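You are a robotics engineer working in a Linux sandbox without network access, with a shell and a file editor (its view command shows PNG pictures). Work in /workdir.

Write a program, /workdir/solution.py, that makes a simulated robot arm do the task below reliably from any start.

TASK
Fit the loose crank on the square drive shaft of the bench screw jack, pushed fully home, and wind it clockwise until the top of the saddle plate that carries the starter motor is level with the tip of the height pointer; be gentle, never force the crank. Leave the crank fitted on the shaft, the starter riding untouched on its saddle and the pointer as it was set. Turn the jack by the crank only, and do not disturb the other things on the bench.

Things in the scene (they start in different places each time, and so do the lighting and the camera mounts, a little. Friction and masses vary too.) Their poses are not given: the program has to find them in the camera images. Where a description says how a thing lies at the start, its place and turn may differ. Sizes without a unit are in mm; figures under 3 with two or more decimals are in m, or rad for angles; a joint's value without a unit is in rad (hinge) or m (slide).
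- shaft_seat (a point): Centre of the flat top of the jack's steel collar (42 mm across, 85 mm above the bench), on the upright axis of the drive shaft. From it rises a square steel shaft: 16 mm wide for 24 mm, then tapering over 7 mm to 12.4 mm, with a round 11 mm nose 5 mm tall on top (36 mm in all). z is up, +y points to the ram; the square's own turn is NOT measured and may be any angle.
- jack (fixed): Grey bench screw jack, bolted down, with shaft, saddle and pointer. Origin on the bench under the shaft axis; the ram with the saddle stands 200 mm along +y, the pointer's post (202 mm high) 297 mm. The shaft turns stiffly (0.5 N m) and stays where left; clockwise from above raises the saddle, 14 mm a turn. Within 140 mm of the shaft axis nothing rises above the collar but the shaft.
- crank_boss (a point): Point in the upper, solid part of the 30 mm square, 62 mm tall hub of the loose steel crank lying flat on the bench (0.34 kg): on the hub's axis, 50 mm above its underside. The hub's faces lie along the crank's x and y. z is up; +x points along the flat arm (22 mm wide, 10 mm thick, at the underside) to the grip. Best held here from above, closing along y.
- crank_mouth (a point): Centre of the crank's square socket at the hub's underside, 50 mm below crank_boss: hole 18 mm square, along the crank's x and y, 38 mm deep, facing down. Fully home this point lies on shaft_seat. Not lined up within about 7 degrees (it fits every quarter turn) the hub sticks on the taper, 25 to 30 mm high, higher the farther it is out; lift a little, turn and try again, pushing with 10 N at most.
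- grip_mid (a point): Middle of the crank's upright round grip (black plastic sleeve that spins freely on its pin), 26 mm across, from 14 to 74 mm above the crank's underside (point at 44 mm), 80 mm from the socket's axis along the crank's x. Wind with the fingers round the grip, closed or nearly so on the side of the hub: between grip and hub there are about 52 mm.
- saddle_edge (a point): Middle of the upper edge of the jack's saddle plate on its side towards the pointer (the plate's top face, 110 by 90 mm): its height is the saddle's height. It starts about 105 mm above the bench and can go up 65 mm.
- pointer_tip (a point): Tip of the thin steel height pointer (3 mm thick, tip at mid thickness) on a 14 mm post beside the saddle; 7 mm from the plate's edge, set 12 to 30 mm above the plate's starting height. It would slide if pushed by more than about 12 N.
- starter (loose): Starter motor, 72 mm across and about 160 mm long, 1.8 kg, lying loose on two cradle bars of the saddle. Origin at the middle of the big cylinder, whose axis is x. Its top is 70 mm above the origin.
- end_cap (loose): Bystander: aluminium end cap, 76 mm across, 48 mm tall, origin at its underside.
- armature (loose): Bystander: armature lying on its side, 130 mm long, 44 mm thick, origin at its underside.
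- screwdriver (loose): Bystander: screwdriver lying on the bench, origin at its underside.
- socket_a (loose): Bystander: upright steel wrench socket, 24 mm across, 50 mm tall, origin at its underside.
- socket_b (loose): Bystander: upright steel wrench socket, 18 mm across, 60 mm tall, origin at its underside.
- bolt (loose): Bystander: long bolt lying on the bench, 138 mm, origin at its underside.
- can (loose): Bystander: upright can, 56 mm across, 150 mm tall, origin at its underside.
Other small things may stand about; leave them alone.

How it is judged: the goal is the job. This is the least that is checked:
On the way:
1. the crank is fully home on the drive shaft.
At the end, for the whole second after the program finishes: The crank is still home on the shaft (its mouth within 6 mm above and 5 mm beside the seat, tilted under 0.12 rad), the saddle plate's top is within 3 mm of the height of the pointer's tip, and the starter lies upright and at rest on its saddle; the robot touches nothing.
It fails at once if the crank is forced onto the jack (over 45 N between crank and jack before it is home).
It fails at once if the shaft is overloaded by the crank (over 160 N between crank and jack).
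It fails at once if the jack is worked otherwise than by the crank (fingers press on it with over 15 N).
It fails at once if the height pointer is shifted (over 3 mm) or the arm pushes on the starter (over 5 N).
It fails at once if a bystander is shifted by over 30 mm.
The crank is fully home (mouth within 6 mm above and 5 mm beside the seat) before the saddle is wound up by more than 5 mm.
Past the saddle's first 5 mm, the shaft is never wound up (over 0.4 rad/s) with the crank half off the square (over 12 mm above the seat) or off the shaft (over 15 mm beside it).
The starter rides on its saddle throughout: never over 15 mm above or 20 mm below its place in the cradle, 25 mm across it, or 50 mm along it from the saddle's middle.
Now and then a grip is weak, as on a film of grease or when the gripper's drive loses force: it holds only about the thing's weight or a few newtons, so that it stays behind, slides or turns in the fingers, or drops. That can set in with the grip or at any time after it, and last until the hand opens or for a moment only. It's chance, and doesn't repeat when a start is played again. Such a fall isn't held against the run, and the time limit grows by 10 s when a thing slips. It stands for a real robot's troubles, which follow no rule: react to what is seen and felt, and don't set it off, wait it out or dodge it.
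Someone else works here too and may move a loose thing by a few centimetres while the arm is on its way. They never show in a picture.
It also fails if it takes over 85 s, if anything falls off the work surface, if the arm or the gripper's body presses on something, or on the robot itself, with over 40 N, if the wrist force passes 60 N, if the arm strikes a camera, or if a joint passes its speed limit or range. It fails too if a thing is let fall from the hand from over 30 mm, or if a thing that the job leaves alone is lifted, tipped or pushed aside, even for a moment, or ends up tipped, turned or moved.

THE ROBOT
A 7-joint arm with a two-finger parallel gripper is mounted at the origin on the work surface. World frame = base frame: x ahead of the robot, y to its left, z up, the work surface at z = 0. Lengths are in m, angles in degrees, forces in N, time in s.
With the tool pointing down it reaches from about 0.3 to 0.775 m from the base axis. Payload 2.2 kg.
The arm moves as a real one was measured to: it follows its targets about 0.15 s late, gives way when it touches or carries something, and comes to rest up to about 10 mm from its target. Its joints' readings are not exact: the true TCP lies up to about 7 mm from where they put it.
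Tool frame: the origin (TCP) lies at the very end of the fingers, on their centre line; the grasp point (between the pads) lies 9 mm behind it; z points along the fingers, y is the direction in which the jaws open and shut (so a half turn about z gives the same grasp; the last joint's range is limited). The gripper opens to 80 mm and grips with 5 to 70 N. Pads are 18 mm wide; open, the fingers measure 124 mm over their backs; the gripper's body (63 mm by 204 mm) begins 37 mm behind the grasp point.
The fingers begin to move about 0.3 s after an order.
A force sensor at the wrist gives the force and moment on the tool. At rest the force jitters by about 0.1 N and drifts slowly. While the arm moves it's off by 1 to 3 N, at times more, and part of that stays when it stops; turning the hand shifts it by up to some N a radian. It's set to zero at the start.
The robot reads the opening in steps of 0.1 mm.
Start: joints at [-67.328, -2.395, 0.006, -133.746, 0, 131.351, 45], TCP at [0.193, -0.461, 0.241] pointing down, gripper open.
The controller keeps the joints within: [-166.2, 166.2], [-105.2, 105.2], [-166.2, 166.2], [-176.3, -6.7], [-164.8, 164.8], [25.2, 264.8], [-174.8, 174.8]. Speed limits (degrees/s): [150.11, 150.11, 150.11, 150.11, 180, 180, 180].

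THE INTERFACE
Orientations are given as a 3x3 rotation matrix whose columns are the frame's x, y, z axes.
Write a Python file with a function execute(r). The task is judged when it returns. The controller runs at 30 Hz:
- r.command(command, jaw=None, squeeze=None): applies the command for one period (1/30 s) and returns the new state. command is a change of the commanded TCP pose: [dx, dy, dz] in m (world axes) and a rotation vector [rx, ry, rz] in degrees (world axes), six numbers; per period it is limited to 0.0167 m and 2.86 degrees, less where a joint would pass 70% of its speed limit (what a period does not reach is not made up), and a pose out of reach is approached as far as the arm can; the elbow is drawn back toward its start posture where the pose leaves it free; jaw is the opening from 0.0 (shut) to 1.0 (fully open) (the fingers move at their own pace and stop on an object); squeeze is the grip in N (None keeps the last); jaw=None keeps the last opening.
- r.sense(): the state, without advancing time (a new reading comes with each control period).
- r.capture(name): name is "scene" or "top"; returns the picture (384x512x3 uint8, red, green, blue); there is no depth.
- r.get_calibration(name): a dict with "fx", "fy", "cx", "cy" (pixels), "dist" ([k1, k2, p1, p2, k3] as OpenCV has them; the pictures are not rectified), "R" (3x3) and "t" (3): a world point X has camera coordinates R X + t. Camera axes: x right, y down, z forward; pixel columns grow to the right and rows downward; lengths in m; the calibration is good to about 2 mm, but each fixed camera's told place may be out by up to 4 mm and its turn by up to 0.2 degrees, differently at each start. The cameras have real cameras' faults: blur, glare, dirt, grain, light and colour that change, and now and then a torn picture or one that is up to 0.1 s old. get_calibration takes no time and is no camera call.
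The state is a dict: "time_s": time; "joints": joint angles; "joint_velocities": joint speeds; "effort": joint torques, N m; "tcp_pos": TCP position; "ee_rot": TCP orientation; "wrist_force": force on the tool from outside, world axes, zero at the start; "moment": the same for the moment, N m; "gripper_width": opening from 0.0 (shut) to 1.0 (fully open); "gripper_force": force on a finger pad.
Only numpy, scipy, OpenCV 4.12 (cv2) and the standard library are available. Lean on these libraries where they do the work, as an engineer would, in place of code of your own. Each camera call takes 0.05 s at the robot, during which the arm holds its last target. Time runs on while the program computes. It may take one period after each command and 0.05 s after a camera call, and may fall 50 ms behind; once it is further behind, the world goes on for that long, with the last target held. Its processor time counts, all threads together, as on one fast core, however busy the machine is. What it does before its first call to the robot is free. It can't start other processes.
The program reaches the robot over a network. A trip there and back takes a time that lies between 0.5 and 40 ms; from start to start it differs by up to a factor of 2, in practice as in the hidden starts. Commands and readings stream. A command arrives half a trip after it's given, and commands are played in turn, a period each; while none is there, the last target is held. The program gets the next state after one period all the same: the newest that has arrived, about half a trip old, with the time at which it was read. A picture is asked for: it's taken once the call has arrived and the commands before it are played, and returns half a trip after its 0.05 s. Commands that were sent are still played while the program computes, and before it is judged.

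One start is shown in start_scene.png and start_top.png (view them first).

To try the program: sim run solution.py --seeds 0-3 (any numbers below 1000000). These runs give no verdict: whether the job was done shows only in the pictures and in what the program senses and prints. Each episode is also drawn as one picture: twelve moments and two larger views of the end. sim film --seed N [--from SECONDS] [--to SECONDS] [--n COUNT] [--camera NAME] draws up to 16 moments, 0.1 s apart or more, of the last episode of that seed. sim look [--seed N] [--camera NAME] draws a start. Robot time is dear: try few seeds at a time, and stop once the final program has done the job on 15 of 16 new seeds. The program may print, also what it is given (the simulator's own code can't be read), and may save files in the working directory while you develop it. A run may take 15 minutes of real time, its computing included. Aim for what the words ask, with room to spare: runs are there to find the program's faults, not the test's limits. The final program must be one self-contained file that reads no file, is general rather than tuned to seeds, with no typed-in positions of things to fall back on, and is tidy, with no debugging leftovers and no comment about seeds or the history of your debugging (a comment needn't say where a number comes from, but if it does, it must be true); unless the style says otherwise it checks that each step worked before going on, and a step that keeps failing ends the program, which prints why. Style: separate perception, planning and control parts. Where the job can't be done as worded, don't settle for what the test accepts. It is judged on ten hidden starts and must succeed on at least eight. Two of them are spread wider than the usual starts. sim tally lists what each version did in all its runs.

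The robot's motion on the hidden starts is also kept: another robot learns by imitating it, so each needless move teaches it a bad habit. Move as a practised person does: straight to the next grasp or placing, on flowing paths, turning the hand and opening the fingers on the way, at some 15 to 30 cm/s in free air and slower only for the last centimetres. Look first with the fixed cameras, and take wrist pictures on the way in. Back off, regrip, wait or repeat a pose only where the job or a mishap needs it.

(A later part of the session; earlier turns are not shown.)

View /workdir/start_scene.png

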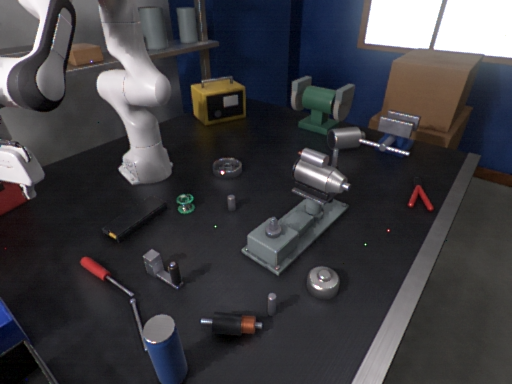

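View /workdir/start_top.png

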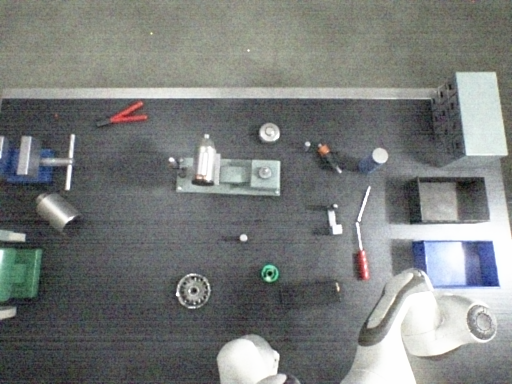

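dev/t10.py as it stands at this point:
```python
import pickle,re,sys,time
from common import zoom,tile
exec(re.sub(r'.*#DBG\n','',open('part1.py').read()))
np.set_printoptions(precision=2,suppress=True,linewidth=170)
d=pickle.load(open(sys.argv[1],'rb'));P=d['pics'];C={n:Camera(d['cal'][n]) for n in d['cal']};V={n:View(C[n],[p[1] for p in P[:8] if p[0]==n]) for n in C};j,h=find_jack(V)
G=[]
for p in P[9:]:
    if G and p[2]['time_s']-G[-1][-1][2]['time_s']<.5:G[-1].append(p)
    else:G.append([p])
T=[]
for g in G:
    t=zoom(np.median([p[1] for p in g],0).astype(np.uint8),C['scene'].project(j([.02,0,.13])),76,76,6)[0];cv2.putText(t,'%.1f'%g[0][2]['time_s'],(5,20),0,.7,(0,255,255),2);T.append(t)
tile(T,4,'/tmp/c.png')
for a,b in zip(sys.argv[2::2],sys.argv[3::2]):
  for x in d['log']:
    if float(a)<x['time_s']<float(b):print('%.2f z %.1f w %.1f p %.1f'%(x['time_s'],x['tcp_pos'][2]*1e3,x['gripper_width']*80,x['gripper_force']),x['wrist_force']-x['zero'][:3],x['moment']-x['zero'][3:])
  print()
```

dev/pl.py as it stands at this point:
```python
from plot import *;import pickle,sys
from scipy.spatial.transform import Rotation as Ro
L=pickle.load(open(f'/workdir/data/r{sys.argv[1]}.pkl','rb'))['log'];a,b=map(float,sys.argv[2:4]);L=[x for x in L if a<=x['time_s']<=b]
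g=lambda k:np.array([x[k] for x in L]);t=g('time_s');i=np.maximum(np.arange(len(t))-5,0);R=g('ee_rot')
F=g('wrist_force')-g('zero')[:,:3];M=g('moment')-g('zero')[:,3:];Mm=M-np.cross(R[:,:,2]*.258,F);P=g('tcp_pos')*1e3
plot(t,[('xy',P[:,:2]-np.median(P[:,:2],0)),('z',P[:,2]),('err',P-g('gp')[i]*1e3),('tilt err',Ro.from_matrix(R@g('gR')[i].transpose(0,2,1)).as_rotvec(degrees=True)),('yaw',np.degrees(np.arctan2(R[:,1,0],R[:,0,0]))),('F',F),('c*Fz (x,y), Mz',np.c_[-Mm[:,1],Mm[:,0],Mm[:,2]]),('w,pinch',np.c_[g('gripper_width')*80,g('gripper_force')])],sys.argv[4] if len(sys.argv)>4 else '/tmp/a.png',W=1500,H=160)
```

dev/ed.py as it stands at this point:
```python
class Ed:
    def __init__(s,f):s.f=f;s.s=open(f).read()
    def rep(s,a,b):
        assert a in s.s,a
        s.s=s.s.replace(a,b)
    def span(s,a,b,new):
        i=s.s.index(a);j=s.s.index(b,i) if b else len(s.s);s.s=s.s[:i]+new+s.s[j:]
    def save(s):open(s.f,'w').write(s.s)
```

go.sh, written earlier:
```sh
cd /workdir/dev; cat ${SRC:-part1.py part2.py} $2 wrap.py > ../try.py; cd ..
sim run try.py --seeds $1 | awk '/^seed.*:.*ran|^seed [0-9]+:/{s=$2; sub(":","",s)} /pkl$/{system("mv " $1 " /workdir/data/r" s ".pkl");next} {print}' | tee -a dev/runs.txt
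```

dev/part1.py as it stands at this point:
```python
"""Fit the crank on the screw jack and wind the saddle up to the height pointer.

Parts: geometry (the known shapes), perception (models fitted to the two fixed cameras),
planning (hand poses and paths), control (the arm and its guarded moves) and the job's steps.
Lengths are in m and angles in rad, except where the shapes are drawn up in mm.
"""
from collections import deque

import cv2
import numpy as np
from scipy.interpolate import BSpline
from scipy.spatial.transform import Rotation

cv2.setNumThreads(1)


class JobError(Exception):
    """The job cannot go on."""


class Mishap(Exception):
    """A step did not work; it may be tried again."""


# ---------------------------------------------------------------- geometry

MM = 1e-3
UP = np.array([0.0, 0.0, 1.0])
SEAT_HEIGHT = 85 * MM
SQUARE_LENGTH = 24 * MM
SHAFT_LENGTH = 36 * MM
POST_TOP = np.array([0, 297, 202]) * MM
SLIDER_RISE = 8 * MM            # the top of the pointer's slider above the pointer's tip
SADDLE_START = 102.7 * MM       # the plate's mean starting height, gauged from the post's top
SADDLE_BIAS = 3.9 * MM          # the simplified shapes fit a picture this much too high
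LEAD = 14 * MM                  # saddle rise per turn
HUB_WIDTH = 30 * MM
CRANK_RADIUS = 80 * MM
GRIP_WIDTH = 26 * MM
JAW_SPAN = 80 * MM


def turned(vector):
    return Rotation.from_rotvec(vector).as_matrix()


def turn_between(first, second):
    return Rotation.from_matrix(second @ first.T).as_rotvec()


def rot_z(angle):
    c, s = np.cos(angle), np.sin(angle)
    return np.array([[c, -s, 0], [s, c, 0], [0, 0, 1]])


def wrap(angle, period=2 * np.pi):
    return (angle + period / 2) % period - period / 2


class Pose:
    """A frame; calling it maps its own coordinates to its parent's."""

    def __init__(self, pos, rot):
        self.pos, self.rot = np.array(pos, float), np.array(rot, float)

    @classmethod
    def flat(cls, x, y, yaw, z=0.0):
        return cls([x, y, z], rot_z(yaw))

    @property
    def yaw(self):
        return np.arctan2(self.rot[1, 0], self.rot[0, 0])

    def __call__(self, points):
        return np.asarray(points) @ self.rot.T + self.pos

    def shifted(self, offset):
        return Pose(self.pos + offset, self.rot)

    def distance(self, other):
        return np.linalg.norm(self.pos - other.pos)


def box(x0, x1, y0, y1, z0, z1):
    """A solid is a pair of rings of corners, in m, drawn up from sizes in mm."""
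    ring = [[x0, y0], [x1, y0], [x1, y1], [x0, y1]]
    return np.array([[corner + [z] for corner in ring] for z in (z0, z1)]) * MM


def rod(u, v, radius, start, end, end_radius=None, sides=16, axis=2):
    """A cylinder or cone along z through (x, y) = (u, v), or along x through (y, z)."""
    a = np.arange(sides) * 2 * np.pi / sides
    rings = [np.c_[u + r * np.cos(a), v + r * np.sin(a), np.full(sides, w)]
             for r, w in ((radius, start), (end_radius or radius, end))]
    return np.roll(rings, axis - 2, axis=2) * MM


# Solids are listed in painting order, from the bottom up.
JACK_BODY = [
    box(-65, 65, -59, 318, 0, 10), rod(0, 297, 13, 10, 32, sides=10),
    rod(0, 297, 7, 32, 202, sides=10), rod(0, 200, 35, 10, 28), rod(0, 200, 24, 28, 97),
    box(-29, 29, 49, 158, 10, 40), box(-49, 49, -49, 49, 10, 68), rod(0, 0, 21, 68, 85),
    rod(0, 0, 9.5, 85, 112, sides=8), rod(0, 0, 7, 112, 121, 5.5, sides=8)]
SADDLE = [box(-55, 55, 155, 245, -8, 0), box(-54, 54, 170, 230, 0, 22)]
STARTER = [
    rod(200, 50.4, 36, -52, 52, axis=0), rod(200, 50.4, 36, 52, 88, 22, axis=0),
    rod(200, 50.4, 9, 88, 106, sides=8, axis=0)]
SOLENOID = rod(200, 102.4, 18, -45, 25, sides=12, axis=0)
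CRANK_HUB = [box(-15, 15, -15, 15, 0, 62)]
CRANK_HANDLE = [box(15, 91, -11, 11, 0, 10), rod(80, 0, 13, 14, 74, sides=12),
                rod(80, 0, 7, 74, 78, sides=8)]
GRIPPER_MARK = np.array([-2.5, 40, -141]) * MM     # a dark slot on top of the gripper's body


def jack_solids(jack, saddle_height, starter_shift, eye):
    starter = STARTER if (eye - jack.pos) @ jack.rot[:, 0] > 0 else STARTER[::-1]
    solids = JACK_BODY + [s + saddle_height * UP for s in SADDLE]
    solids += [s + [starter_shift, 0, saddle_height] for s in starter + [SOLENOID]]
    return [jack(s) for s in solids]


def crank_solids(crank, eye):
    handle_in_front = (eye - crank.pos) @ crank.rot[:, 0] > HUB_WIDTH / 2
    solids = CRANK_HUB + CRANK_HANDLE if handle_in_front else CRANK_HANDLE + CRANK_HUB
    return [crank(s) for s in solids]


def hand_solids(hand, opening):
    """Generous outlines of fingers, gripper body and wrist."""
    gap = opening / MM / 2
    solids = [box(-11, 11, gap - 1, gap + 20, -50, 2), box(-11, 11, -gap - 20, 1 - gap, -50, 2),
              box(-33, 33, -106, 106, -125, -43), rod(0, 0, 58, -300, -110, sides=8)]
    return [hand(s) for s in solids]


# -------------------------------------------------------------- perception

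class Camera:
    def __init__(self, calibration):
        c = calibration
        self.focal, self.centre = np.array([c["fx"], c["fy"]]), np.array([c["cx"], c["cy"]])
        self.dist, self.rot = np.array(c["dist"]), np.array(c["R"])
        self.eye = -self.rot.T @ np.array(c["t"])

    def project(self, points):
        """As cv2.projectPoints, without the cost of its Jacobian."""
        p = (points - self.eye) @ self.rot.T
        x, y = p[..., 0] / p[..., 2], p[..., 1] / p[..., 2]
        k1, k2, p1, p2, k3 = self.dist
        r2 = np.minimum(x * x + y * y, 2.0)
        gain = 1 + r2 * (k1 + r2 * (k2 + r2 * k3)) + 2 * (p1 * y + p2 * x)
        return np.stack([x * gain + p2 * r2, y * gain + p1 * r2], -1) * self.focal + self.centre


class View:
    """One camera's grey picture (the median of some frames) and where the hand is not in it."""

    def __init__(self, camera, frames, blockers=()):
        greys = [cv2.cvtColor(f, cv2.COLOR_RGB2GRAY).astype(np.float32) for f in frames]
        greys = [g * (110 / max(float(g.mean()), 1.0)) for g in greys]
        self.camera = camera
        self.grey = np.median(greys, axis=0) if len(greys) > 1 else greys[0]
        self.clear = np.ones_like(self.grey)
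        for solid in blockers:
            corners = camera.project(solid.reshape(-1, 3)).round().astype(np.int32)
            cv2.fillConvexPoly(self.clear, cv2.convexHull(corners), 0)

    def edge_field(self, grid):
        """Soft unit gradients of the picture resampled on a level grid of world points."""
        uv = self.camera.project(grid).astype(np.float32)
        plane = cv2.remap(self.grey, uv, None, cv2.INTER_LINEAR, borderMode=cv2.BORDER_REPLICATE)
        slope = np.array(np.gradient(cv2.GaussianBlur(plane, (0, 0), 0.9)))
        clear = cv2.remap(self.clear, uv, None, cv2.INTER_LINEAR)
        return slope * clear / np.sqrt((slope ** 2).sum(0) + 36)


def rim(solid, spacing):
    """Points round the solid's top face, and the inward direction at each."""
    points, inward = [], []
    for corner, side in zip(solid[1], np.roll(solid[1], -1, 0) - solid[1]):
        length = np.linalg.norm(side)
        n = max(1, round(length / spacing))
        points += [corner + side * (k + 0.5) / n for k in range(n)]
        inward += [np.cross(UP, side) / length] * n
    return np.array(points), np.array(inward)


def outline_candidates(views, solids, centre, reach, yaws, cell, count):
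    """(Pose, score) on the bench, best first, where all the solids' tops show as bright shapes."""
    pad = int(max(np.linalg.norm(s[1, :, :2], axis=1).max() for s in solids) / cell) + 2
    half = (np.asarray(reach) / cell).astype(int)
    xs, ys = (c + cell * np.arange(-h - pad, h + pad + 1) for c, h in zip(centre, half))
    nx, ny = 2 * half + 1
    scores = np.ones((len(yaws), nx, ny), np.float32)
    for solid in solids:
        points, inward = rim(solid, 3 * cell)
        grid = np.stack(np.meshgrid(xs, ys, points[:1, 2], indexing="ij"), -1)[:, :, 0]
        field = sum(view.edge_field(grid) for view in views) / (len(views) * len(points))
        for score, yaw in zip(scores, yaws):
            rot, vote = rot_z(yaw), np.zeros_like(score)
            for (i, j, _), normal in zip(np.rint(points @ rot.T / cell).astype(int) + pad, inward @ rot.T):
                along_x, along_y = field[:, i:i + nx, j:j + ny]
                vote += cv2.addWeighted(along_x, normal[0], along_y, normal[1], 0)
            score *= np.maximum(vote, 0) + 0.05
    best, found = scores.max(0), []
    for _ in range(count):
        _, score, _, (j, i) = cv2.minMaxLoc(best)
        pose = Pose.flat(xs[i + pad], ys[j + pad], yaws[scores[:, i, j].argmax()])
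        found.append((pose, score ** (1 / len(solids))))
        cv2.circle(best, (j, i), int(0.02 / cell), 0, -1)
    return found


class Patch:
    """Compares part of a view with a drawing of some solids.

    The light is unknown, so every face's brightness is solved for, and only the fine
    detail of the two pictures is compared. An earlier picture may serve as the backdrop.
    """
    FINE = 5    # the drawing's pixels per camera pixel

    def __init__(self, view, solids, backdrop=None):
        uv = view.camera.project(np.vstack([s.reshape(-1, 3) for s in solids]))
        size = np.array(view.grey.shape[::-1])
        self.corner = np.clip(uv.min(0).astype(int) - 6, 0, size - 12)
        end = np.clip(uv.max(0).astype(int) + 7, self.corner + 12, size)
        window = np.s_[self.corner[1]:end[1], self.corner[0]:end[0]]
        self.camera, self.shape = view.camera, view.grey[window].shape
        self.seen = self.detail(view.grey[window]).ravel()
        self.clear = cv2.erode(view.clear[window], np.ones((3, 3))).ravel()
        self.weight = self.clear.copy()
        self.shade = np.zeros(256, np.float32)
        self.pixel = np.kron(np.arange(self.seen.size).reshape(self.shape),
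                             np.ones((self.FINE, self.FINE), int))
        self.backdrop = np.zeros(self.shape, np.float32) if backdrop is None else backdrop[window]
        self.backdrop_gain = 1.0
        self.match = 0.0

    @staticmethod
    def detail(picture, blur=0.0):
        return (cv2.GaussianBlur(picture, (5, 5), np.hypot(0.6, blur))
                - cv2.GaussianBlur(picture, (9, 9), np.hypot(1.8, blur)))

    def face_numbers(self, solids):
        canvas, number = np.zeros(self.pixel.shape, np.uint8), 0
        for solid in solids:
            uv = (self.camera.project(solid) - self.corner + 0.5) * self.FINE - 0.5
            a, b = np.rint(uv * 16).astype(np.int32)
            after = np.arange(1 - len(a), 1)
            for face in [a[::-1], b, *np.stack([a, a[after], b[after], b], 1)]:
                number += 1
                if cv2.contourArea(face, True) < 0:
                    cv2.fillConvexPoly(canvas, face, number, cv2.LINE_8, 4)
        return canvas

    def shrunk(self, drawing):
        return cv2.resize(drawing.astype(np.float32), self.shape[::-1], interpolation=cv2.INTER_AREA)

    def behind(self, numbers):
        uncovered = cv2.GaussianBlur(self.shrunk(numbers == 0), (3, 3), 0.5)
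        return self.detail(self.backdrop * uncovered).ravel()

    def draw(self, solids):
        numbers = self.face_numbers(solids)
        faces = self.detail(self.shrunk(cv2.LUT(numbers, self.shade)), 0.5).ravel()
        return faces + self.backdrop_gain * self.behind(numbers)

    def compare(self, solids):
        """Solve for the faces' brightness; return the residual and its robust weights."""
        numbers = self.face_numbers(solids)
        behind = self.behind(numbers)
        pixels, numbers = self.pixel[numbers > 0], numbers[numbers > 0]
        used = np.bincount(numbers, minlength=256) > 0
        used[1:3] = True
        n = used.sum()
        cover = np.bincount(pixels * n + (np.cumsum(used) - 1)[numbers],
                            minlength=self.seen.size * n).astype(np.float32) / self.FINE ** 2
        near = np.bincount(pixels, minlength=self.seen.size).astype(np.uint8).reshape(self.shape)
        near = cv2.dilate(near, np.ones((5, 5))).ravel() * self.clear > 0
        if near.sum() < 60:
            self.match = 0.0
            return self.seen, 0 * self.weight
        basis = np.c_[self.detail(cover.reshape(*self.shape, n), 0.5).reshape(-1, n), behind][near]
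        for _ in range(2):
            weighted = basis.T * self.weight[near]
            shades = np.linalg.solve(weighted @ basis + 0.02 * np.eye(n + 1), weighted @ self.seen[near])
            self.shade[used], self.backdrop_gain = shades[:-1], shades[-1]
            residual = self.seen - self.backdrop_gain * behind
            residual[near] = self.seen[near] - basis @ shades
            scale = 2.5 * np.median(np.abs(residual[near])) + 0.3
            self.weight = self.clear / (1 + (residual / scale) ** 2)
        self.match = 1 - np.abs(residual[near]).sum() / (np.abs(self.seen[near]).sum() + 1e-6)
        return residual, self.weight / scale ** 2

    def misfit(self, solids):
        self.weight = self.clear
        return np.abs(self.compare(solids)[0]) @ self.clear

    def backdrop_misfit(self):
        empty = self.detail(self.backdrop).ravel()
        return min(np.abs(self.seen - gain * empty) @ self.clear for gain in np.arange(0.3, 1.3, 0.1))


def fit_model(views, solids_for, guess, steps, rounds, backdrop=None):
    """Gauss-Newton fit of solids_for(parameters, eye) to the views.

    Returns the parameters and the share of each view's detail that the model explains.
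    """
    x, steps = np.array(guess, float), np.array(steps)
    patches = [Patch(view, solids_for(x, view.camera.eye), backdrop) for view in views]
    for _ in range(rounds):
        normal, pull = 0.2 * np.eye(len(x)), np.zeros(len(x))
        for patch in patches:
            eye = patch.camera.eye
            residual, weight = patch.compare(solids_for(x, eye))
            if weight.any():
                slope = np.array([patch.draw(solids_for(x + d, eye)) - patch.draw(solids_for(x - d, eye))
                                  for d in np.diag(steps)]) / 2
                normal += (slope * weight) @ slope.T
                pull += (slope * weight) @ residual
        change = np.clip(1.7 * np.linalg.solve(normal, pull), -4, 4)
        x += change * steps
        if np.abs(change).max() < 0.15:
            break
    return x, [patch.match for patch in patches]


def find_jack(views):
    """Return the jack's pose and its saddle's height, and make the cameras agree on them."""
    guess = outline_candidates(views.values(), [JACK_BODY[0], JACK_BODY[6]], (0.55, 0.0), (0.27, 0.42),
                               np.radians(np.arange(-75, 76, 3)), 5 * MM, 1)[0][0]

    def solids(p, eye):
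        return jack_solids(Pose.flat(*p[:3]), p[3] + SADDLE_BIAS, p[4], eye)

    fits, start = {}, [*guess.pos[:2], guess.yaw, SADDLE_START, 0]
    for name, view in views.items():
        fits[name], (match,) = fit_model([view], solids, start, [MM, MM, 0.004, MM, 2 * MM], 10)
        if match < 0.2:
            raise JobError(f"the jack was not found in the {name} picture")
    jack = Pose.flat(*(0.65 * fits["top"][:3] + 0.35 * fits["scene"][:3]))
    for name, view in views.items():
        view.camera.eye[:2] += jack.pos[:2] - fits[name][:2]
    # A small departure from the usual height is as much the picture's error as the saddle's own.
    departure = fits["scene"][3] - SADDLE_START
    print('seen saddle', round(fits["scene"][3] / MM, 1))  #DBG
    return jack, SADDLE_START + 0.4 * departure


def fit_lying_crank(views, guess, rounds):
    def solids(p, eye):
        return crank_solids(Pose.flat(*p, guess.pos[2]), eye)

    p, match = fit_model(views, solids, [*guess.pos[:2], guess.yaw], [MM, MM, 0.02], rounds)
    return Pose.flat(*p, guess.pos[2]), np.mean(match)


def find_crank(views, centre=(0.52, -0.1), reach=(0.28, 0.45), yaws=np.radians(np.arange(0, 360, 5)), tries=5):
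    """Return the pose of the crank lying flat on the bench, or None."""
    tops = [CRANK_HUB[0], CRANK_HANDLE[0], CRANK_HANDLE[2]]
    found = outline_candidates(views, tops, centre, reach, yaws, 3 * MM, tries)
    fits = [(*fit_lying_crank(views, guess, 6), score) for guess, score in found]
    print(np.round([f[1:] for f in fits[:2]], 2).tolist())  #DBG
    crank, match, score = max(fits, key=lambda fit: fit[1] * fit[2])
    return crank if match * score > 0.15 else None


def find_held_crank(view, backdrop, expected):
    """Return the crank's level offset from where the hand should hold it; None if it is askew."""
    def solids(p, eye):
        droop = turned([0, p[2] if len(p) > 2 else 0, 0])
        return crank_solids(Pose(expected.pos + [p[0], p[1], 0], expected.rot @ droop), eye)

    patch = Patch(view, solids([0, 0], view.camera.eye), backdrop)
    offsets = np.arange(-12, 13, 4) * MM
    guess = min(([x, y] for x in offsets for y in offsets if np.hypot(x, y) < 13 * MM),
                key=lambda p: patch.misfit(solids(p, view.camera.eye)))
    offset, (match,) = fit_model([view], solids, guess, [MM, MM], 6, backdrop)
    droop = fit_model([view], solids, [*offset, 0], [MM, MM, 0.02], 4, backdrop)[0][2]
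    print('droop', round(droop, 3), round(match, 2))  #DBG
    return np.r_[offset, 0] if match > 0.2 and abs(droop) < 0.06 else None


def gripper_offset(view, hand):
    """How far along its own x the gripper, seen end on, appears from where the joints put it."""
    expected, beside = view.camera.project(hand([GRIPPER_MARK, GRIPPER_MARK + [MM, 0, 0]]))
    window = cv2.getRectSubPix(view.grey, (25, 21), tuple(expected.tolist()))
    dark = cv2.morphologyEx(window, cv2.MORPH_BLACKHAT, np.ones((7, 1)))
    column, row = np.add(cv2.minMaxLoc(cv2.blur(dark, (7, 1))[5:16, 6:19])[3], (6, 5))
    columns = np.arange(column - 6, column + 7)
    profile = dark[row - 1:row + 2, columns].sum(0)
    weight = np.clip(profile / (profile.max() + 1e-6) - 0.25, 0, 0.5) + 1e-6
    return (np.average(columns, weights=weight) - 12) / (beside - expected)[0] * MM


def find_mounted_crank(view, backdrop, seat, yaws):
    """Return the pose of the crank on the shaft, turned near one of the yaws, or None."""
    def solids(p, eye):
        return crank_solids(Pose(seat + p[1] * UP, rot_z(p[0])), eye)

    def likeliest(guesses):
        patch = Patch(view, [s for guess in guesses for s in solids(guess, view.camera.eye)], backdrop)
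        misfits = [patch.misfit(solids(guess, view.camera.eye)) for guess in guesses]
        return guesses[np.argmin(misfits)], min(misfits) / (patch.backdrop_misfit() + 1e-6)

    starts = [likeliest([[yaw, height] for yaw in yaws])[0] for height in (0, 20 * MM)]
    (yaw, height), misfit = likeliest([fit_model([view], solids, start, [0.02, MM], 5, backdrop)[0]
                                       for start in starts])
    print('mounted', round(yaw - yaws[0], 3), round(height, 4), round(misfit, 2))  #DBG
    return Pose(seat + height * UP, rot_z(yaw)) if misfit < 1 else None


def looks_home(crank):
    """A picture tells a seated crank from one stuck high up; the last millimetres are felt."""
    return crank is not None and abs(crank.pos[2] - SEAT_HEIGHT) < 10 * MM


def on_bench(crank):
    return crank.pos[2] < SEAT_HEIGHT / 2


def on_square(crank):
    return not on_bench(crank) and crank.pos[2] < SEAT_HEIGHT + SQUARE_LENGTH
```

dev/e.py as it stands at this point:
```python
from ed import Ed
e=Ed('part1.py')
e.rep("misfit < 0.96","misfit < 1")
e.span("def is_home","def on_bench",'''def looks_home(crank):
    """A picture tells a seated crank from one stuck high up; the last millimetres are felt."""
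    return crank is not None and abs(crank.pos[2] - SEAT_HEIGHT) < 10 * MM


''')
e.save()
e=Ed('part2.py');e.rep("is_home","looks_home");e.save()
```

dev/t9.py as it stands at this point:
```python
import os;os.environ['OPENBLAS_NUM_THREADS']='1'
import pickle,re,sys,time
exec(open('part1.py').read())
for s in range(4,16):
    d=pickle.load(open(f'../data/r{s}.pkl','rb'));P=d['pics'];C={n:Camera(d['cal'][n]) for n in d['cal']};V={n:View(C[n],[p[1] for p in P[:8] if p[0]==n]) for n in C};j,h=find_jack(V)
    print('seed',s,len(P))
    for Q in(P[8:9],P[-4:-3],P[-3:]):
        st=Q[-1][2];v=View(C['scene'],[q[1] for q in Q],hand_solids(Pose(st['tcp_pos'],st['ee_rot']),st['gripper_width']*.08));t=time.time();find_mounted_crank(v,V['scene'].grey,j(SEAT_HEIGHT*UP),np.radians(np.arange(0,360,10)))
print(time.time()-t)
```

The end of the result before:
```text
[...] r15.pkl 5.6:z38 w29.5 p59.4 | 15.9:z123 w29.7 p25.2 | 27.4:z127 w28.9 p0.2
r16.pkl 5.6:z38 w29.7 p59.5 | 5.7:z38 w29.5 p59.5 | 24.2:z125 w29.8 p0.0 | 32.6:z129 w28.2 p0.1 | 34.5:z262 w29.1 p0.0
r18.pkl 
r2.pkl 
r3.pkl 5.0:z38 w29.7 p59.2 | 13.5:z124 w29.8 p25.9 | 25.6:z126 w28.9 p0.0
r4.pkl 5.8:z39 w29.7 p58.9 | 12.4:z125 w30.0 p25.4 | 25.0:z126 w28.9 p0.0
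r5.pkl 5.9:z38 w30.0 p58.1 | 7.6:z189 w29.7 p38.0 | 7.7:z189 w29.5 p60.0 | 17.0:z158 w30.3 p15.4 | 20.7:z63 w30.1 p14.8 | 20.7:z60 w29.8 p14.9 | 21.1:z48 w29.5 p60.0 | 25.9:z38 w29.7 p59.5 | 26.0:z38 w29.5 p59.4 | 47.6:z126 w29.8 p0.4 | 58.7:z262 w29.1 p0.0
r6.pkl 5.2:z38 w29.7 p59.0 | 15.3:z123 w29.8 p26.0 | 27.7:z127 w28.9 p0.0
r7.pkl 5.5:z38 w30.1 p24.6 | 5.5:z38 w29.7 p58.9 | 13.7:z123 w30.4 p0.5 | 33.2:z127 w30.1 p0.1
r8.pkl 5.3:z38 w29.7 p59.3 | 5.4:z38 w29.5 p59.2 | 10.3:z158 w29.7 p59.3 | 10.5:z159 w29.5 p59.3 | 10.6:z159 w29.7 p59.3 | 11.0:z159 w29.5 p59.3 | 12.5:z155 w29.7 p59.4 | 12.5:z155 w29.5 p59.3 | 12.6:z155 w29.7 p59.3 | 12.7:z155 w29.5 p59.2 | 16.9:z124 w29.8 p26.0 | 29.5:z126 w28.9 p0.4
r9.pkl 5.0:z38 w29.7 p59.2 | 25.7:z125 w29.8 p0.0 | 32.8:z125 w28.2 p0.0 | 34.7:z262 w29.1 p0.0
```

```bash
cd /workdir/dev && cat > x4.py <<'E'

def execute(r):
    job=Job(r);arm=job.arm;job.reach_hub();g=arm.goal
    for h in (37,38,39,40,41,42,43,44,46,48):
        p=Pose(over(g,h*MM),g.rot);arm.follow(sweep(arm.goal,[],p,.05)+[p]*8);arm.tare(3);arm.close_on(HUB_WIDTH);o=['%.1f: %.1f %.1f'%(arm.pose.pos[2]/MM,arm.opening/MM,arm.pinch)];p=arm.goal;P=[]
        arm.follow(sweep(p,[],p.shifted(.008*UP))+[p.shifted(.008*UP)]*12+sweep(p.shifted(.008*UP),[],p)+[p]*5,lambda:P.append(arm.pinch));print(o,round(min(P),1),round(P[-1],1));arm.let_go(.04)
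E
bash go.sh 13,5 x4.py
```

```text
seed 13: ran (33.47 s, 0.89 s of it while the program computed)
  peaks (forces smoothed over 0.04 s; joint_speed as a share of its limit): {'wrist_N': 8.93, 'joint_speed': 0.16}; upsets: ['crank was moved 32 mm at 3.1 s']
  printed:
    seen saddle 101.7
    [[0.59, 0.86], [0.16, 0.49]]
    [[0.42, 0.87]]
    moved (array([-0.0176, -0.0273,  0.    ]), np.float64(0.0))
    ['36.6: 29.5 59.3'] 59.2 59.3
    ['39.4: 29.5 59.6'] 59.6 59.7
    ['40.7: 29.5 59.8'] 59.8 59.8
    ['41.9: 29.5 59.8'] 59.8 59.8
    ['42.8: 29.5 59.9'] 59.9 60.0
    ['43.7: 29.5 60.0'] 60.0 60.0
    ['44.9: 29.5 60.0'] 60.0 60.0
    ['46.0: 29.5 60.0'] 60.0 60.0
    ['47.4: 29.4 60.0'] 60.0 60.0
    ['49.2: 29.4 60.0'] 60.0 60.0
seed 5: ran (34.04 s, 0.84 s of it while the program computed)
  peaks (forces smoothed over 0.04 s; joint_speed as a share of its limit): {'wrist_N': 8.61, 'joint_speed': 0.27}
  printed:
    seen saddle 102.0
    [[0.49, 0.81], [0.14, 0.44]]
    [[0.41, 0.88]]
    moved (array([ 0.0021, -0.0018,  0.    ]), np.float64(0.038))
    ['36.3: 30.0 58.1'] 58.1 58.1
    ['39.2: 29.7 59.1'] 59.1 59.1
    ['40.5: 29.7 59.1'] 59.1 59.2
    ['41.5: 29.7 59.1'] 59.1 59.2
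    ['42.4: 29.7 59.1'] 59.1 59.2
    ['43.4: 29.7 59.1'] 59.1 59.2
    ['44.4: 29.5 59.1'] 59.1 59.3
    ['45.3: 29.7 59.1'] 21.3 21.3
    ['46.8: 29.5 60.0'] 60.0 60.0
    ['49.7: 29.5 59.9'] 59.9 59.9
seed 5 drawn, picture: /workdir/pics/film_75_5.png
seed 13 drawn, picture: /workdir/pics/film_75_13.png
2 run
```

```bash
cd /workdir/dev && cat > x4.py <<'E'

def execute(r):
    job=Job(r);arm=job.arm;job.reach_hub();g=arm.goal
    for h in (30,34,38,42,44,45,46,47,48,50,52):
        p=Pose(over(g,h*MM),g.rot);arm.follow(sweep(arm.goal,[],p,.05)+[p]*8);arm.tare(3);arm.close_on(HUB_WIDTH);o=['%.1f: %.1f %.1f'%(arm.pose.pos[2]/MM,arm.opening/MM,arm.pinch)];p=arm.goal;P=[]
        arm.follow(sweep(p,[],p.shifted(.008*UP))+[p.shifted(.008*UP)]*5+sweep(p.shifted(.008*UP),[],p)+[p]*5,lambda:P.append(arm.pinch));print(o,round(min(P),1),round(P[-1],1));arm.let_go(.04)
    p=Pose(over(g,.078),g.rot);arm.follow(sweep(arm.goal,[],p));arm.set_jaws(.004);arm.follow([p]*25);arm.tare()
    arm.follow_until(sweep(p,[],p.shifted(-.03*UP),.008),lambda:arm.load(2)[2]>3);print('hub top',arm.pose.pos/MM)
E
bash go.sh 13,5,20 x4.py
```

```text
seed 13: ran (37.58 s, 0.84 s of it while the program computed)
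  peaks (forces smoothed over 0.04 s; joint_speed as a share of its limit): {'wrist_N': 8.58, 'joint_speed': 0.16}; upsets: ['crank was moved 32 mm at 3.1 s']
  printed:
    seen saddle 101.7
    [[0.59, 0.86], [0.16, 0.49]]
    [[0.43, 0.88]]
    moved (array([-0.0176, -0.0272,  0.    ]), np.float64(0.0))
    ['29.1: 29.5 59.8'] 59.8 59.8
    ['35.9: 29.5 59.9'] 59.9 59.9
    ['39.0: 29.5 59.9'] 59.9 59.9
    ['43.4: 29.5 59.8'] 59.8 59.8
    ['45.2: 29.5 59.9'] 59.9 59.9
    ['46.3: 29.5 59.9'] 59.9 59.9
    ['47.4: 29.5 60.0'] 60.0 60.0
    ['48.4: 29.4 60.0'] 60.0 60.0
    ['49.4: 29.4 60.0'] 60.0 60.0
    ['51.2: 29.2 60.0'] 60.0 60.0
    ['52.8: 29.1 60.0'] 60.0 60.0
    hub top [ 548.06771454 -129.43989143   64.40873431]
seed 5: ran (38.13 s, 0.82 s of it while the program computed)
  peaks (forces smoothed over 0.04 s; joint_speed as a share of its limit): {'wrist_N': 7.73, 'joint_speed': 0.27}
  printed:
    seen saddle 102.0
    [[0.49, 0.81], [0.14, 0.44]]
    [[0.39, 0.86]]
    moved (array([ 0.0022, -0.0019,  0.    ]), np.float64(0.041))
    ['28.9: 29.5 59.3'] 59.3 59.3
    ['36.0: 29.5 59.5'] 59.5 59.5
    ['39.2: 29.5 59.4'] 59.3 59.4
    ['43.8: 29.5 59.2'] 59.2 59.3
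    ['44.5: 29.7 59.1'] 23.3 60.0
    ['46.0: 29.5 59.9'] 59.9 60.0
    ['46.5: 29.5 59.6'] 59.6 59.7
    ['48.5: 29.5 59.7'] 59.7 59.8
    ['48.3: 29.5 59.6'] 59.6 59.7
    ['50.5: 29.5 59.5'] 59.5 60.0
    ['53.2: 29.2 60.0'] 60.0 60.0
    hub top [ 584.68648283 -289.28073408   65.01304508]
seed 20: ran (36.73 s, 0.78 s of it while the program computed)
  peaks (forces smoothed over 0.04 s; joint_speed as a share of its limit): {'wrist_N': 9.12, 'joint_speed': 0.17}; upsets: ['crank was moved 26 mm at 2.3 s']
  printed:
    seen saddle 102.9
    [[0.44, 0.79], [0.2, 0.49]]
    [[0.34, 0.51]]
    moved (array([-0.0196,  0.015 ,  0.    ]), np.float64(-0.017))
    ['29.5: 29.5 59.4'] 59.4 59.4
    ['35.8: 29.5 59.6'] 59.6 59.6
    ['39.0: 29.5 59.7'] 59.7 59.7
    ['43.5: 29.5 59.7'] 59.7 59.7
    ['45.0: 29.5 59.6'] 59.6 59.6
    ['46.2: 29.5 59.4'] 59.4 59.4
    ['47.2: 29.5 59.6'] 59.6 59.7
    ['48.2: 29.5 59.6'] 59.6 59.7
    ['49.2: 29.4 59.6'] 59.6 59.7
    ['51.1: 29.4 59.6'] 59.6 59.7
    ['52.8: 29.2 59.6'] 18.3 18.3
    hub top [ 440.63462128 -332.7366061    64.42585903]
seed 5 drawn, picture: /workdir/pics/film_78_5.png
seed 13 drawn, picture: /workdir/pics/film_78_13.png
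seed 20 drawn, picture: /workdir/pics/film_78_20.png
3 run
```

```bash
cd /workdir/dev && python3 t10.py ../data/k/b5.pkl 7.5 7.8; python3 pl.py 5 5 24 /tmp/a.png; python3 - <<'E'
import pickle,glob,numpy as np
for f in sorted(glob.glob('../data/r*.pkl')+glob.glob('../data/k/*.pkl')):
    L=pickle.load(open(f,'rb'))['log'];W=np.array([[x['gripper_width']*80,x['gripper_force']] for x in L if 20<x['gripper_width']*80<26.2 and x['gripper_force']>5])[3:-3]
    if len(W):print(f[8:],W.min(0).round(1),W.max(0).round(1),end='; ')
E
```

View /tmp/c.png

View /tmp/a.png

```text
7.53 z 188.7 w 30.0 p 58.0 [-0.27 -0.05 -2.47] [-0.03  0.01 -0.02]
7.57 z 188.9 w 30.0 p 58.0 [-0.2  -0.24 -2.81] [-0.06  0.01  0.01]
7.60 z 189.2 w 30.0 p 58.0 [-0.11 -0.07 -3.06] [-0.03  0.01 -0.01]
7.63 z 189.3 w 29.7 p 38.0 [-0.12  0.22 -2.47] [ 0.11 -0.05 -0.05]
7.67 z 189.5 w 29.5 p 60.0 [-1.02 -0.92 -4.53] [-0.49  0.38  0.02]
7.70 z 189.2 w 29.5 p 60.0 [ 0.09 -0.31 -3.22] [-0.01  0.   -0.01]
7.73 z 188.9 w 29.5 p 60.0 [ 0.14  0.37 -3.38] [-0.02  0.05 -0.  ]
7.77 z 188.6 w 29.5 p 60.0 [ 0.39  0.53 -3.06] [-0.03  0.03 -0.01]

k/a0.pkl [24.7 58.5] [24.9 60.2]; k/a1.pkl [24.7 59.8] [24.7 60. ]; k/a11.pkl [24.7 60. ] [24.7 60.1]; k/a2.pkl [24.7 59.5] [24.7 59.7]; k/a3.pkl [24.7 60. ] [24.7 60. ]; k/a4.pkl [24.7 60. ] [24.7 60.1]; k/a5.pkl [24.7 59.9] [24.7 60.1]; k/a6.pkl [24.7 59. ] [24.9 59.3]; k/a7.pkl [24.7 59.9] [24.7 60. ]; k/a8.pkl [24.7 59.8] [24.7 59.9]; k/a9.pkl [24.7 59.6] [24.7 59.8]; k/b13.pkl [20.4 23.9] [24.6 60.8]; k/b5.pkl [24.7 59.9] [24.7 60.1]; r0.pkl [24.7 58.5] [24.9 60.2]; r10.pkl [24.7 59.8] [24.7 60. ]; r11.pkl [24.7 60. ] [24.7 60.1]; r12.pkl [24.7 60. ] [24.7 60.1]; r14.pkl [24.7 59.4] [24.7 59.6]; r15.pkl [24.7 59.9] [24.7 60. ]; r16.pkl [24.7 59.6] [24.9 59.9]; r3.pkl [24.7 60. ] [24.7 60. ]; r4.pkl [24.7 60. ] [24.7 60.1]; r6.pkl [24.7 60. ] [24.7 60.1]; r7.pkl [24.7 59.9] [24.7 60. ]; r8.pkl [24.7 59.8] [24.7 59.9]; r9.pkl [24.7 60. ] [24.7 60.1];
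```

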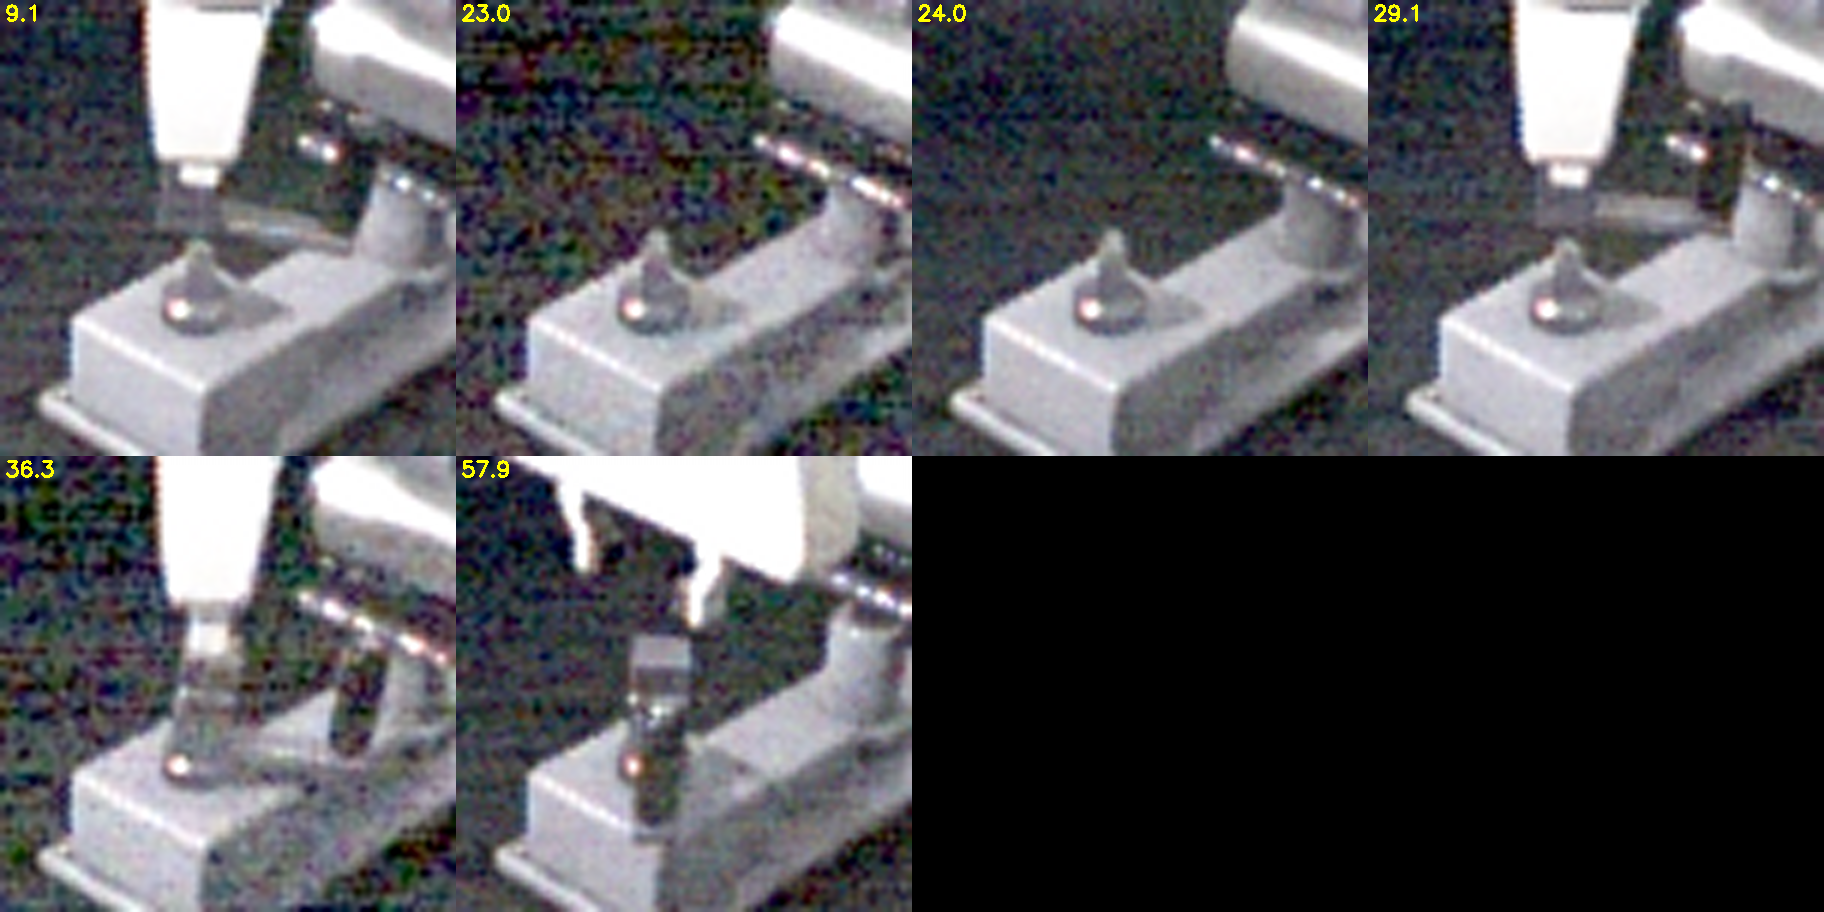

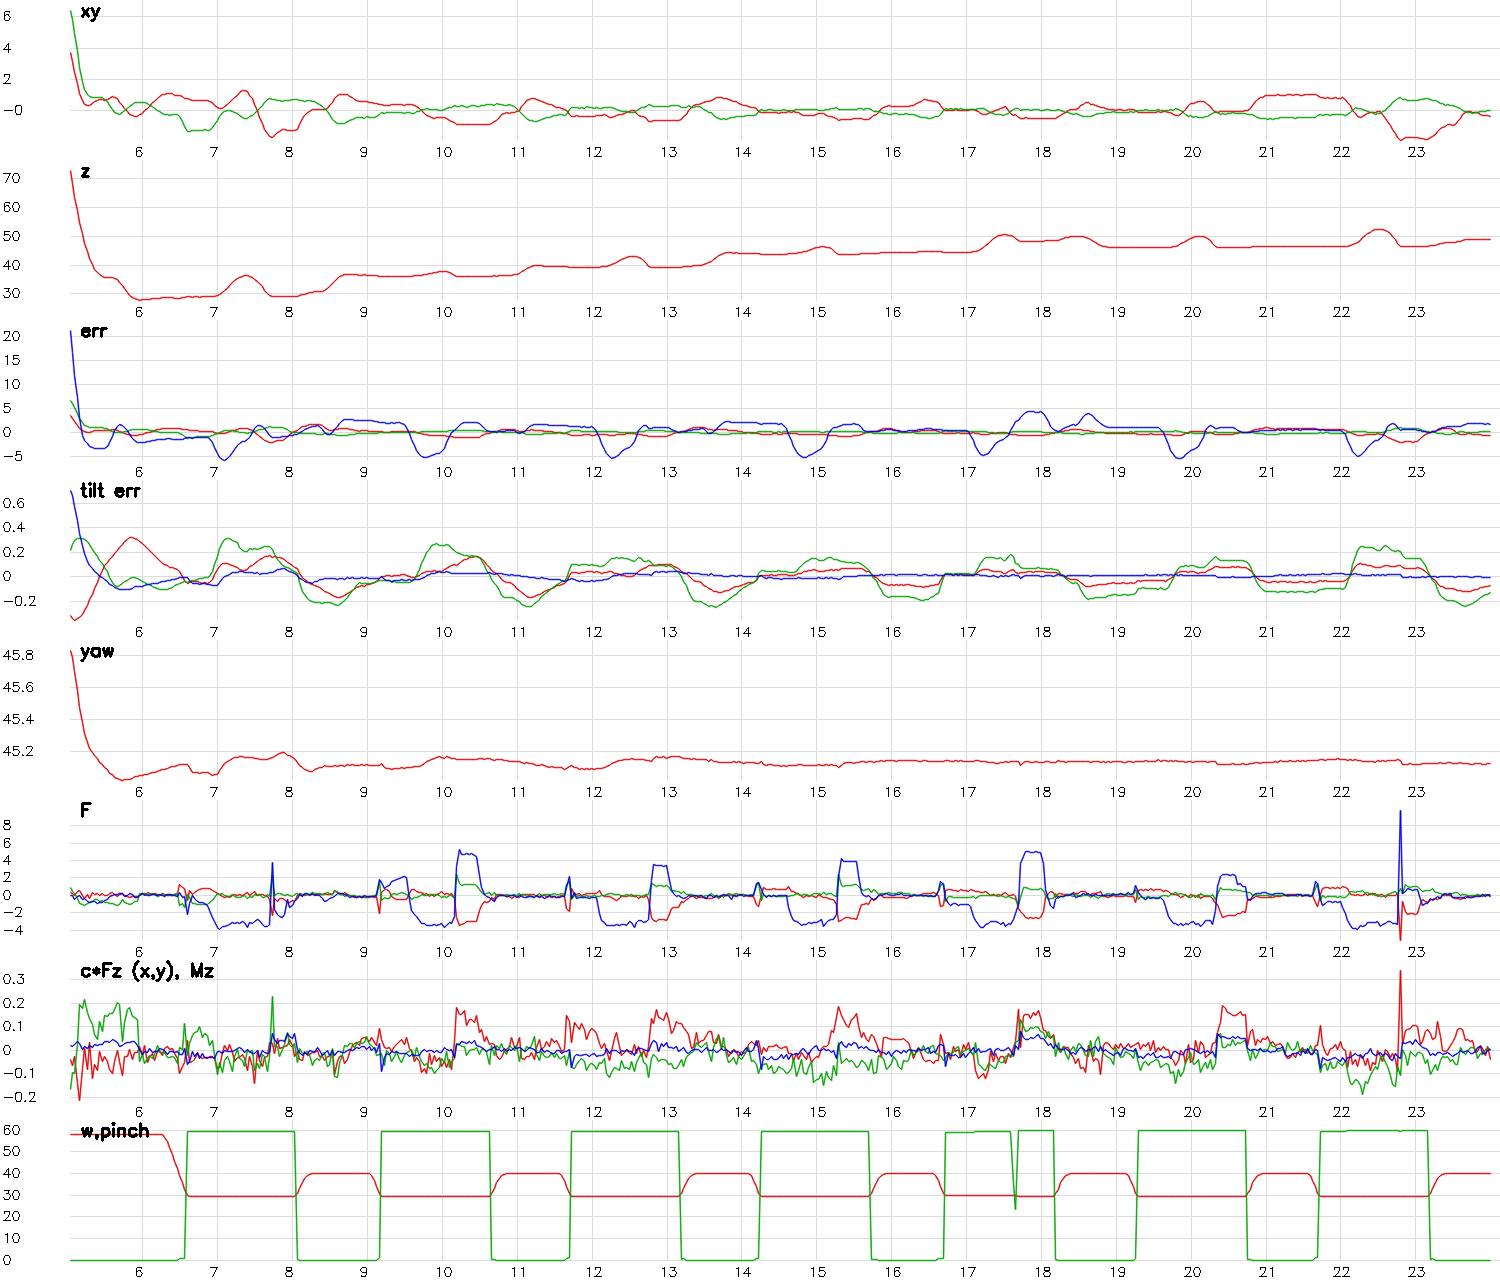

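```bash
cd /workdir/dev && cat > e.py <<'E'
from ed import Ed
e=Ed('part1.py')
e.span("def find_held_crank","def gripper_offset",'''def likeliest(view, backdrop, solids_for, guesses):
    """The parameters that fit the view best, and their misfit against that of the bare backdrop."""
    drawings = [solids_for(guess, view.camera.eye) for guess in guesses]
    patch = Patch(view, sum(drawings, []), backdrop)
    misfits = [patch.misfit(solids) for solids in drawings]
    if len(guesses) == 2: print('   ', np.round(np.concatenate(guesses), 3), np.round(np.array(misfits) / patch.backdrop_misfit(), 3))  #DBG
    return guesses[np.argmin(misfits)], min(misfits) / (patch.backdrop_misfit() + 1e-6)


def find_held_crank(view, backdrop, expected):
    """Return the crank's level offset from where the hand should hold it; None if it is askew."""
    def solids(p, eye):
        x, y, droop = np.r_[p, 0][:3]
        rot = expected.rot @ rot_y(droop)
        return crank_solids(Pose(expected(BOSS) - rot @ BOSS + [x, y, 0], rot), eye)

    def fit(spacing, *droop):
        grid = np.arange(-12, 13, spacing) * MM
        guesses = [[x, y, *droop] for x in grid for y in grid if np.hypot(x, y) < 13 * MM]
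        guess, _ = likeliest(view, backdrop, solids, guesses)
        return fit_model([view], solids, guess, [MM, MM, 0.02][:len(guess)], 6, backdrop)[0]

    level = fit(4)
    best, misfit = likeliest(view, backdrop, solids, [np.r_[level, 0], fit(6, 0.17)])
    askew = misfit > 1 or abs(best[2]) > 0.08 or np.linalg.norm(level) > 17 * MM
    return None if askew else np.r_[level, 0]


''')
e.span("def find_mounted_crank","def on_bench",'''def find_mounted_crank(view, backdrop, seat, yaws):
    """Return the pose of the crank on the shaft, turned near one of the yaws, or None."""
    def pose(yaw, height):      # short of its seat the crank droops as far as its play allows
        droop = np.interp(height / MM, [3, 7, 14, 28], [0, 0.11, 0.17, 0.3])
        return Pose(seat + height * UP, rot_z(yaw) @ rot_y(droop))

    def solids(p, eye):
        return crank_solids(pose(*p), eye)

    def fit(height):
        guess, _ = likeliest(view, backdrop, solids, [[yaw, height] for yaw in yaws])
        return fit_model([view], solids, guess, [0.02, MM], 5, backdrop)[0]

    best, misfit = likeliest(view, backdrop, solids, [fit(0), fit(18 * MM)])
    return pose(*best) if misfit < 1 else None


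def looks_home(crank):
    return crank is not None and crank.pos[2] < SEAT_HEIGHT + 6 * MM


''')
e.rep('''def wrap(''','''def rot_y(angle):
    c, s = np.cos(angle), np.sin(angle)
    return np.array([[c, 0, s], [0, 1, 0], [-s, 0, c]])


def wrap(''')
e.rep("CRANK_RADIUS =","BOSS = 50 * MM * UP\nCRANK_RADIUS =")
e.save()
E
python3 e.py; cat > t9.py <<'E'
import os;os.environ['OPENBLAS_NUM_THREADS']='1'
import pickle,re,sys,time,glob
exec(re.sub(r'    print.*#DBG\n','',open('part1.py').read()).replace("3))  #DBG","3),end='')"))
np.set_printoptions(suppress=True)
for f in sorted(glob.glob('../data/k/*.pkl'))+[f'../data/r{s}.pkl' for s in (6,9,10,12,14,15,16)]:
    d=pickle.load(open(f,'rb'));P=d['pics'];C={n:Camera(d['cal'][n]) for n in d['cal']};V={n:View(C[n],[p[1] for p in P if p[0]==n and p[2]['time_s']<1.2]) for n in C};j,h=find_jack(V);L=d['log']
    G=[]
    for p in [p for p in P if p[2]['time_s']>6.5]:
        if G and p[2]['time_s']-G[-1][-1][2]['time_s']<.5:G[-1].append(p)
        else:G.append([p])
    for Q in G:
        st=Q[-1][2];hand=Pose(st['tcp_pos'],st['ee_rot']);v=View(C['scene'],[q[1] for q in Q],hand_solids(hand,st['gripper_width']*.08));t=time.time()
        if st['gripper_force']>20:print('H',f[8:-4],end='');o=find_held_crank(v,V['scene'].grey,Pose(hand([0,0,.038]),hand.rot@np.diag([1,-1,-1])));print(o is not None,round(time.time()-t,2))
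        else:
            x=[x for x in L if x['gripper_force']>20 and x['time_s']<st['time_s']][-1];yaw=Pose(x['tcp_pos'],x['ee_rot']).yaw if x['gripper_width']>.34 else np.arctan2(*(x['tcp_pos']-j.pos)[1::-1])
            print('M' if x['gripper_width']>.34 else 'W',f[8:-4],end='');print(looks_home(find_mounted_crank(v,V['scene'].grey,j(SEAT_HEIGHT*UP),[yaw])),round(time.time()-t,2))
E
python3 t9.py | sort -s -k1,1
```

```text
H k/a0    [-0.003  0.011  0.     0.003  0.009  0.122] [0.792 0.879]True 0.17
H k/a1    [-0.005  0.002  0.    -0.005  0.007  0.08 ] [0.55  0.575]True 0.17
H k/a11    [-0.005  0.009  0.    -0.005 -0.     0.054] [0.702 0.884]True 0.17
H k/a2    [-0.006  0.006  0.    -0.004  0.007  0.099] [0.761 0.993]True 0.19
H k/a3    [-0.002  0.006  0.    -0.001  0.008  0.028] [0.764 0.791]True 0.19
H k/a4    [-0.005  0.008  0.     0.003  0.01   0.159] [0.8   1.021]True 0.17
H k/a5    [-0.003 -0.002  0.    -0.004  0.003  0.079] [0.837 0.841]True 0.16
H k/a6    [-0.006  0.007  0.     0.002 -0.003  0.059] [0.532 0.879]True 0.17
H k/a7    [-0.004  0.009  0.    -0.002  0.008  0.159] [0.728 0.929]True 0.17
H k/a8    [ 0.005 -0.005  0.     0.008 -0.01   0.148] [0.761 0.905]True 0.16
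H k/a9    [-0.004  0.009  0.    -0.     0.005  0.15 ] [0.542 1.022]True 0.18
H k/b13    [-0.005  0.004  0.    -0.003 -0.001  0.038] [0.656 0.778]True 0.16
H k/b5    [ 0.007 -0.018  0.    -0.004  0.002  0.169] [0.83  0.827]False 0.17
H k/b5    [-0.003 -0.003  0.    -0.005  0.003  0.074] [0.833 0.834]True 0.17
H r6    [-0.006  0.007  0.     0.002 -0.002  0.063] [0.546 0.875]True 0.17
H r9    [-0.004  0.009  0.    -0.001  0.004  0.113] [0.539 0.969]True 0.17
H r10    [-0.005  0.006  0.     0.006  0.004  0.117] [0.784 1.02 ]True 0.18
H r12    [-0.     0.004  0.     0.003 -0.001  0.049] [0.549 0.593]True 0.14
H r14    [-0.004  0.011  0.    -0.003  0.012  0.026] [0.677 0.706]True 0.17
H r15    [-0.002  0.003  0.     0.     0.004  0.057] [0.66  0.761]True 0.15
H r16    [-0.003  0.003  0.    -0.001 -0.001  0.117] [0.671 0.815]True 0.16
M k/a0    [2.736 0.003 2.716 0.012] [0.563 0.859]True 0.05
M k/a1    [ 1.644 -0.     1.665  0.009] [0.515 0.645]True 0.05
M k/a11    [ 0.656 -0.     0.65   0.009] [0.759 0.791]True 0.05
M k/a2    [1.546 0.001 1.554 0.014] [0.635 0.849]True 0.06
M k/a3    [1.126 0.002 1.152 0.01 ] [0.598 0.808]True 0.08
M k/a4    [0.644 0.    0.691 0.006] [0.728 0.727]False 0.06
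M k/a5    [ 0.56  -0.003  0.564  0.01 ] [0.824 0.83 ]True 0.06
M k/a6    [2.677 0.001 2.656 0.012] [0.644 0.771]True 0.04
M k/a7    [0.832 0.002 0.871 0.016] [0.778 0.907]True 0.05
M k/a8    [ 0.687 -0.001  0.806  0.011] [0.793 0.829]True 0.06
M k/a9    [0.806 0.003 0.859 0.011] [0.561 0.797]True 0.07
M k/b13    [0.747 0.01  0.738 0.012] [0.578 0.546]False 0.06
M k/b13    [0.636 0.004 0.686 0.013] [0.8  0.59]False 0.07
M k/b13    [0.726 0.006 0.724 0.014] [0.718 0.646]False 0.06
M k/b5    [0.691 0.005 0.801 0.023] [1.192 1.192]False 0.06
M k/b5    [0.668 0.006 0.747 0.026] [1.243 1.255]False 0.06
M k/b5    [0.561 0.001 0.526 0.011] [0.847 0.83 ]False 0.05
M r6    [ 1.082 -0.     1.149  0.02 ] [0.634 0.942]True 0.05
M r9    [0.762 0.002 0.835 0.012] [0.57 0.84]True 0.06
M r10    [1.333 0.002 1.36  0.013] [0.802 0.944]True 0.05
M r12    [ 0.672 -0.003  0.684  0.01 ] [0.553 0.766]True 0.04
M r14    [0.324 0.    0.407 0.007] [0.802 0.844]True 0.06
M r15    [ 1.234 -0.     1.306  0.013] [0.715 0.898]True 0.06
M r16    [0.589 0.001 0.625 0.009] [0.856 0.803]False 0.06
W k/a0    [-1.897 -0.    -1.993  0.013] [0.659 1.018]True 0.07
W k/a1    [ 2.624 -0.001  2.647  0.01 ] [0.718 0.762]True 0.05
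W k/a11    [1.397 0.    1.373 0.015] [0.667 0.892]True 0.06
W k/a2    [-1.846  0.    -1.879  0.004] [0.593 0.732]True 0.07
W k/a3    [1.636 0.001 1.656 0.015] [0.797 0.879]True 0.09
W k/a4    [1.619 0.003 1.666 0.015] [0.88  0.999]True 0.06
W k/a5    [-1.116 -0.002 -1.127  0.017] [0.672 0.784]True 0.04
W k/a6    [ 0.453 -0.     0.525  0.007] [0.711 0.798]True 0.07
W k/a7    [2.382 0.002 2.364 0.013] [0.63  0.788]True 0.05
W k/a8    [2.53  0.002 2.511 0.011] [0.642 0.758]True 0.05
W k/a9    [2.681 0.002 2.634 0.014] [0.625 0.853]True 0.09
W k/b13    [0.444 0.002 0.493 0.013] [0.87  0.875]True 0.06
W k/b13    [-0.792  0.005 -0.798  0.015] [0.751 0.639]False 0.06
W k/b5    [-1.009 -0.002 -0.995  0.016] [0.677 0.783]True 0.05
W r6    [-0.995  0.002 -0.985  0.014] [0.561 0.663]True 0.05
W r9    [3.13  0.001 3.02  0.01 ] [0.771 0.856]True 0.07
W r10    [ 0.408 -0.     0.504  0.009] [0.838 0.854]True 0.06
W r12    [ 0.132 -0.001  0.149  0.012] [0.701 0.9  ]True 0.05
W r14    [1.808 0.002 1.811 0.013] [0.779 0.865]True 0.06
W r15    [ 0.183 -0.001  0.255  0.009] [0.777 0.918]True 0.06
W r16    [ 0.511 -0.     0.455  0.013] [0.807 0.943]True 0.06
```

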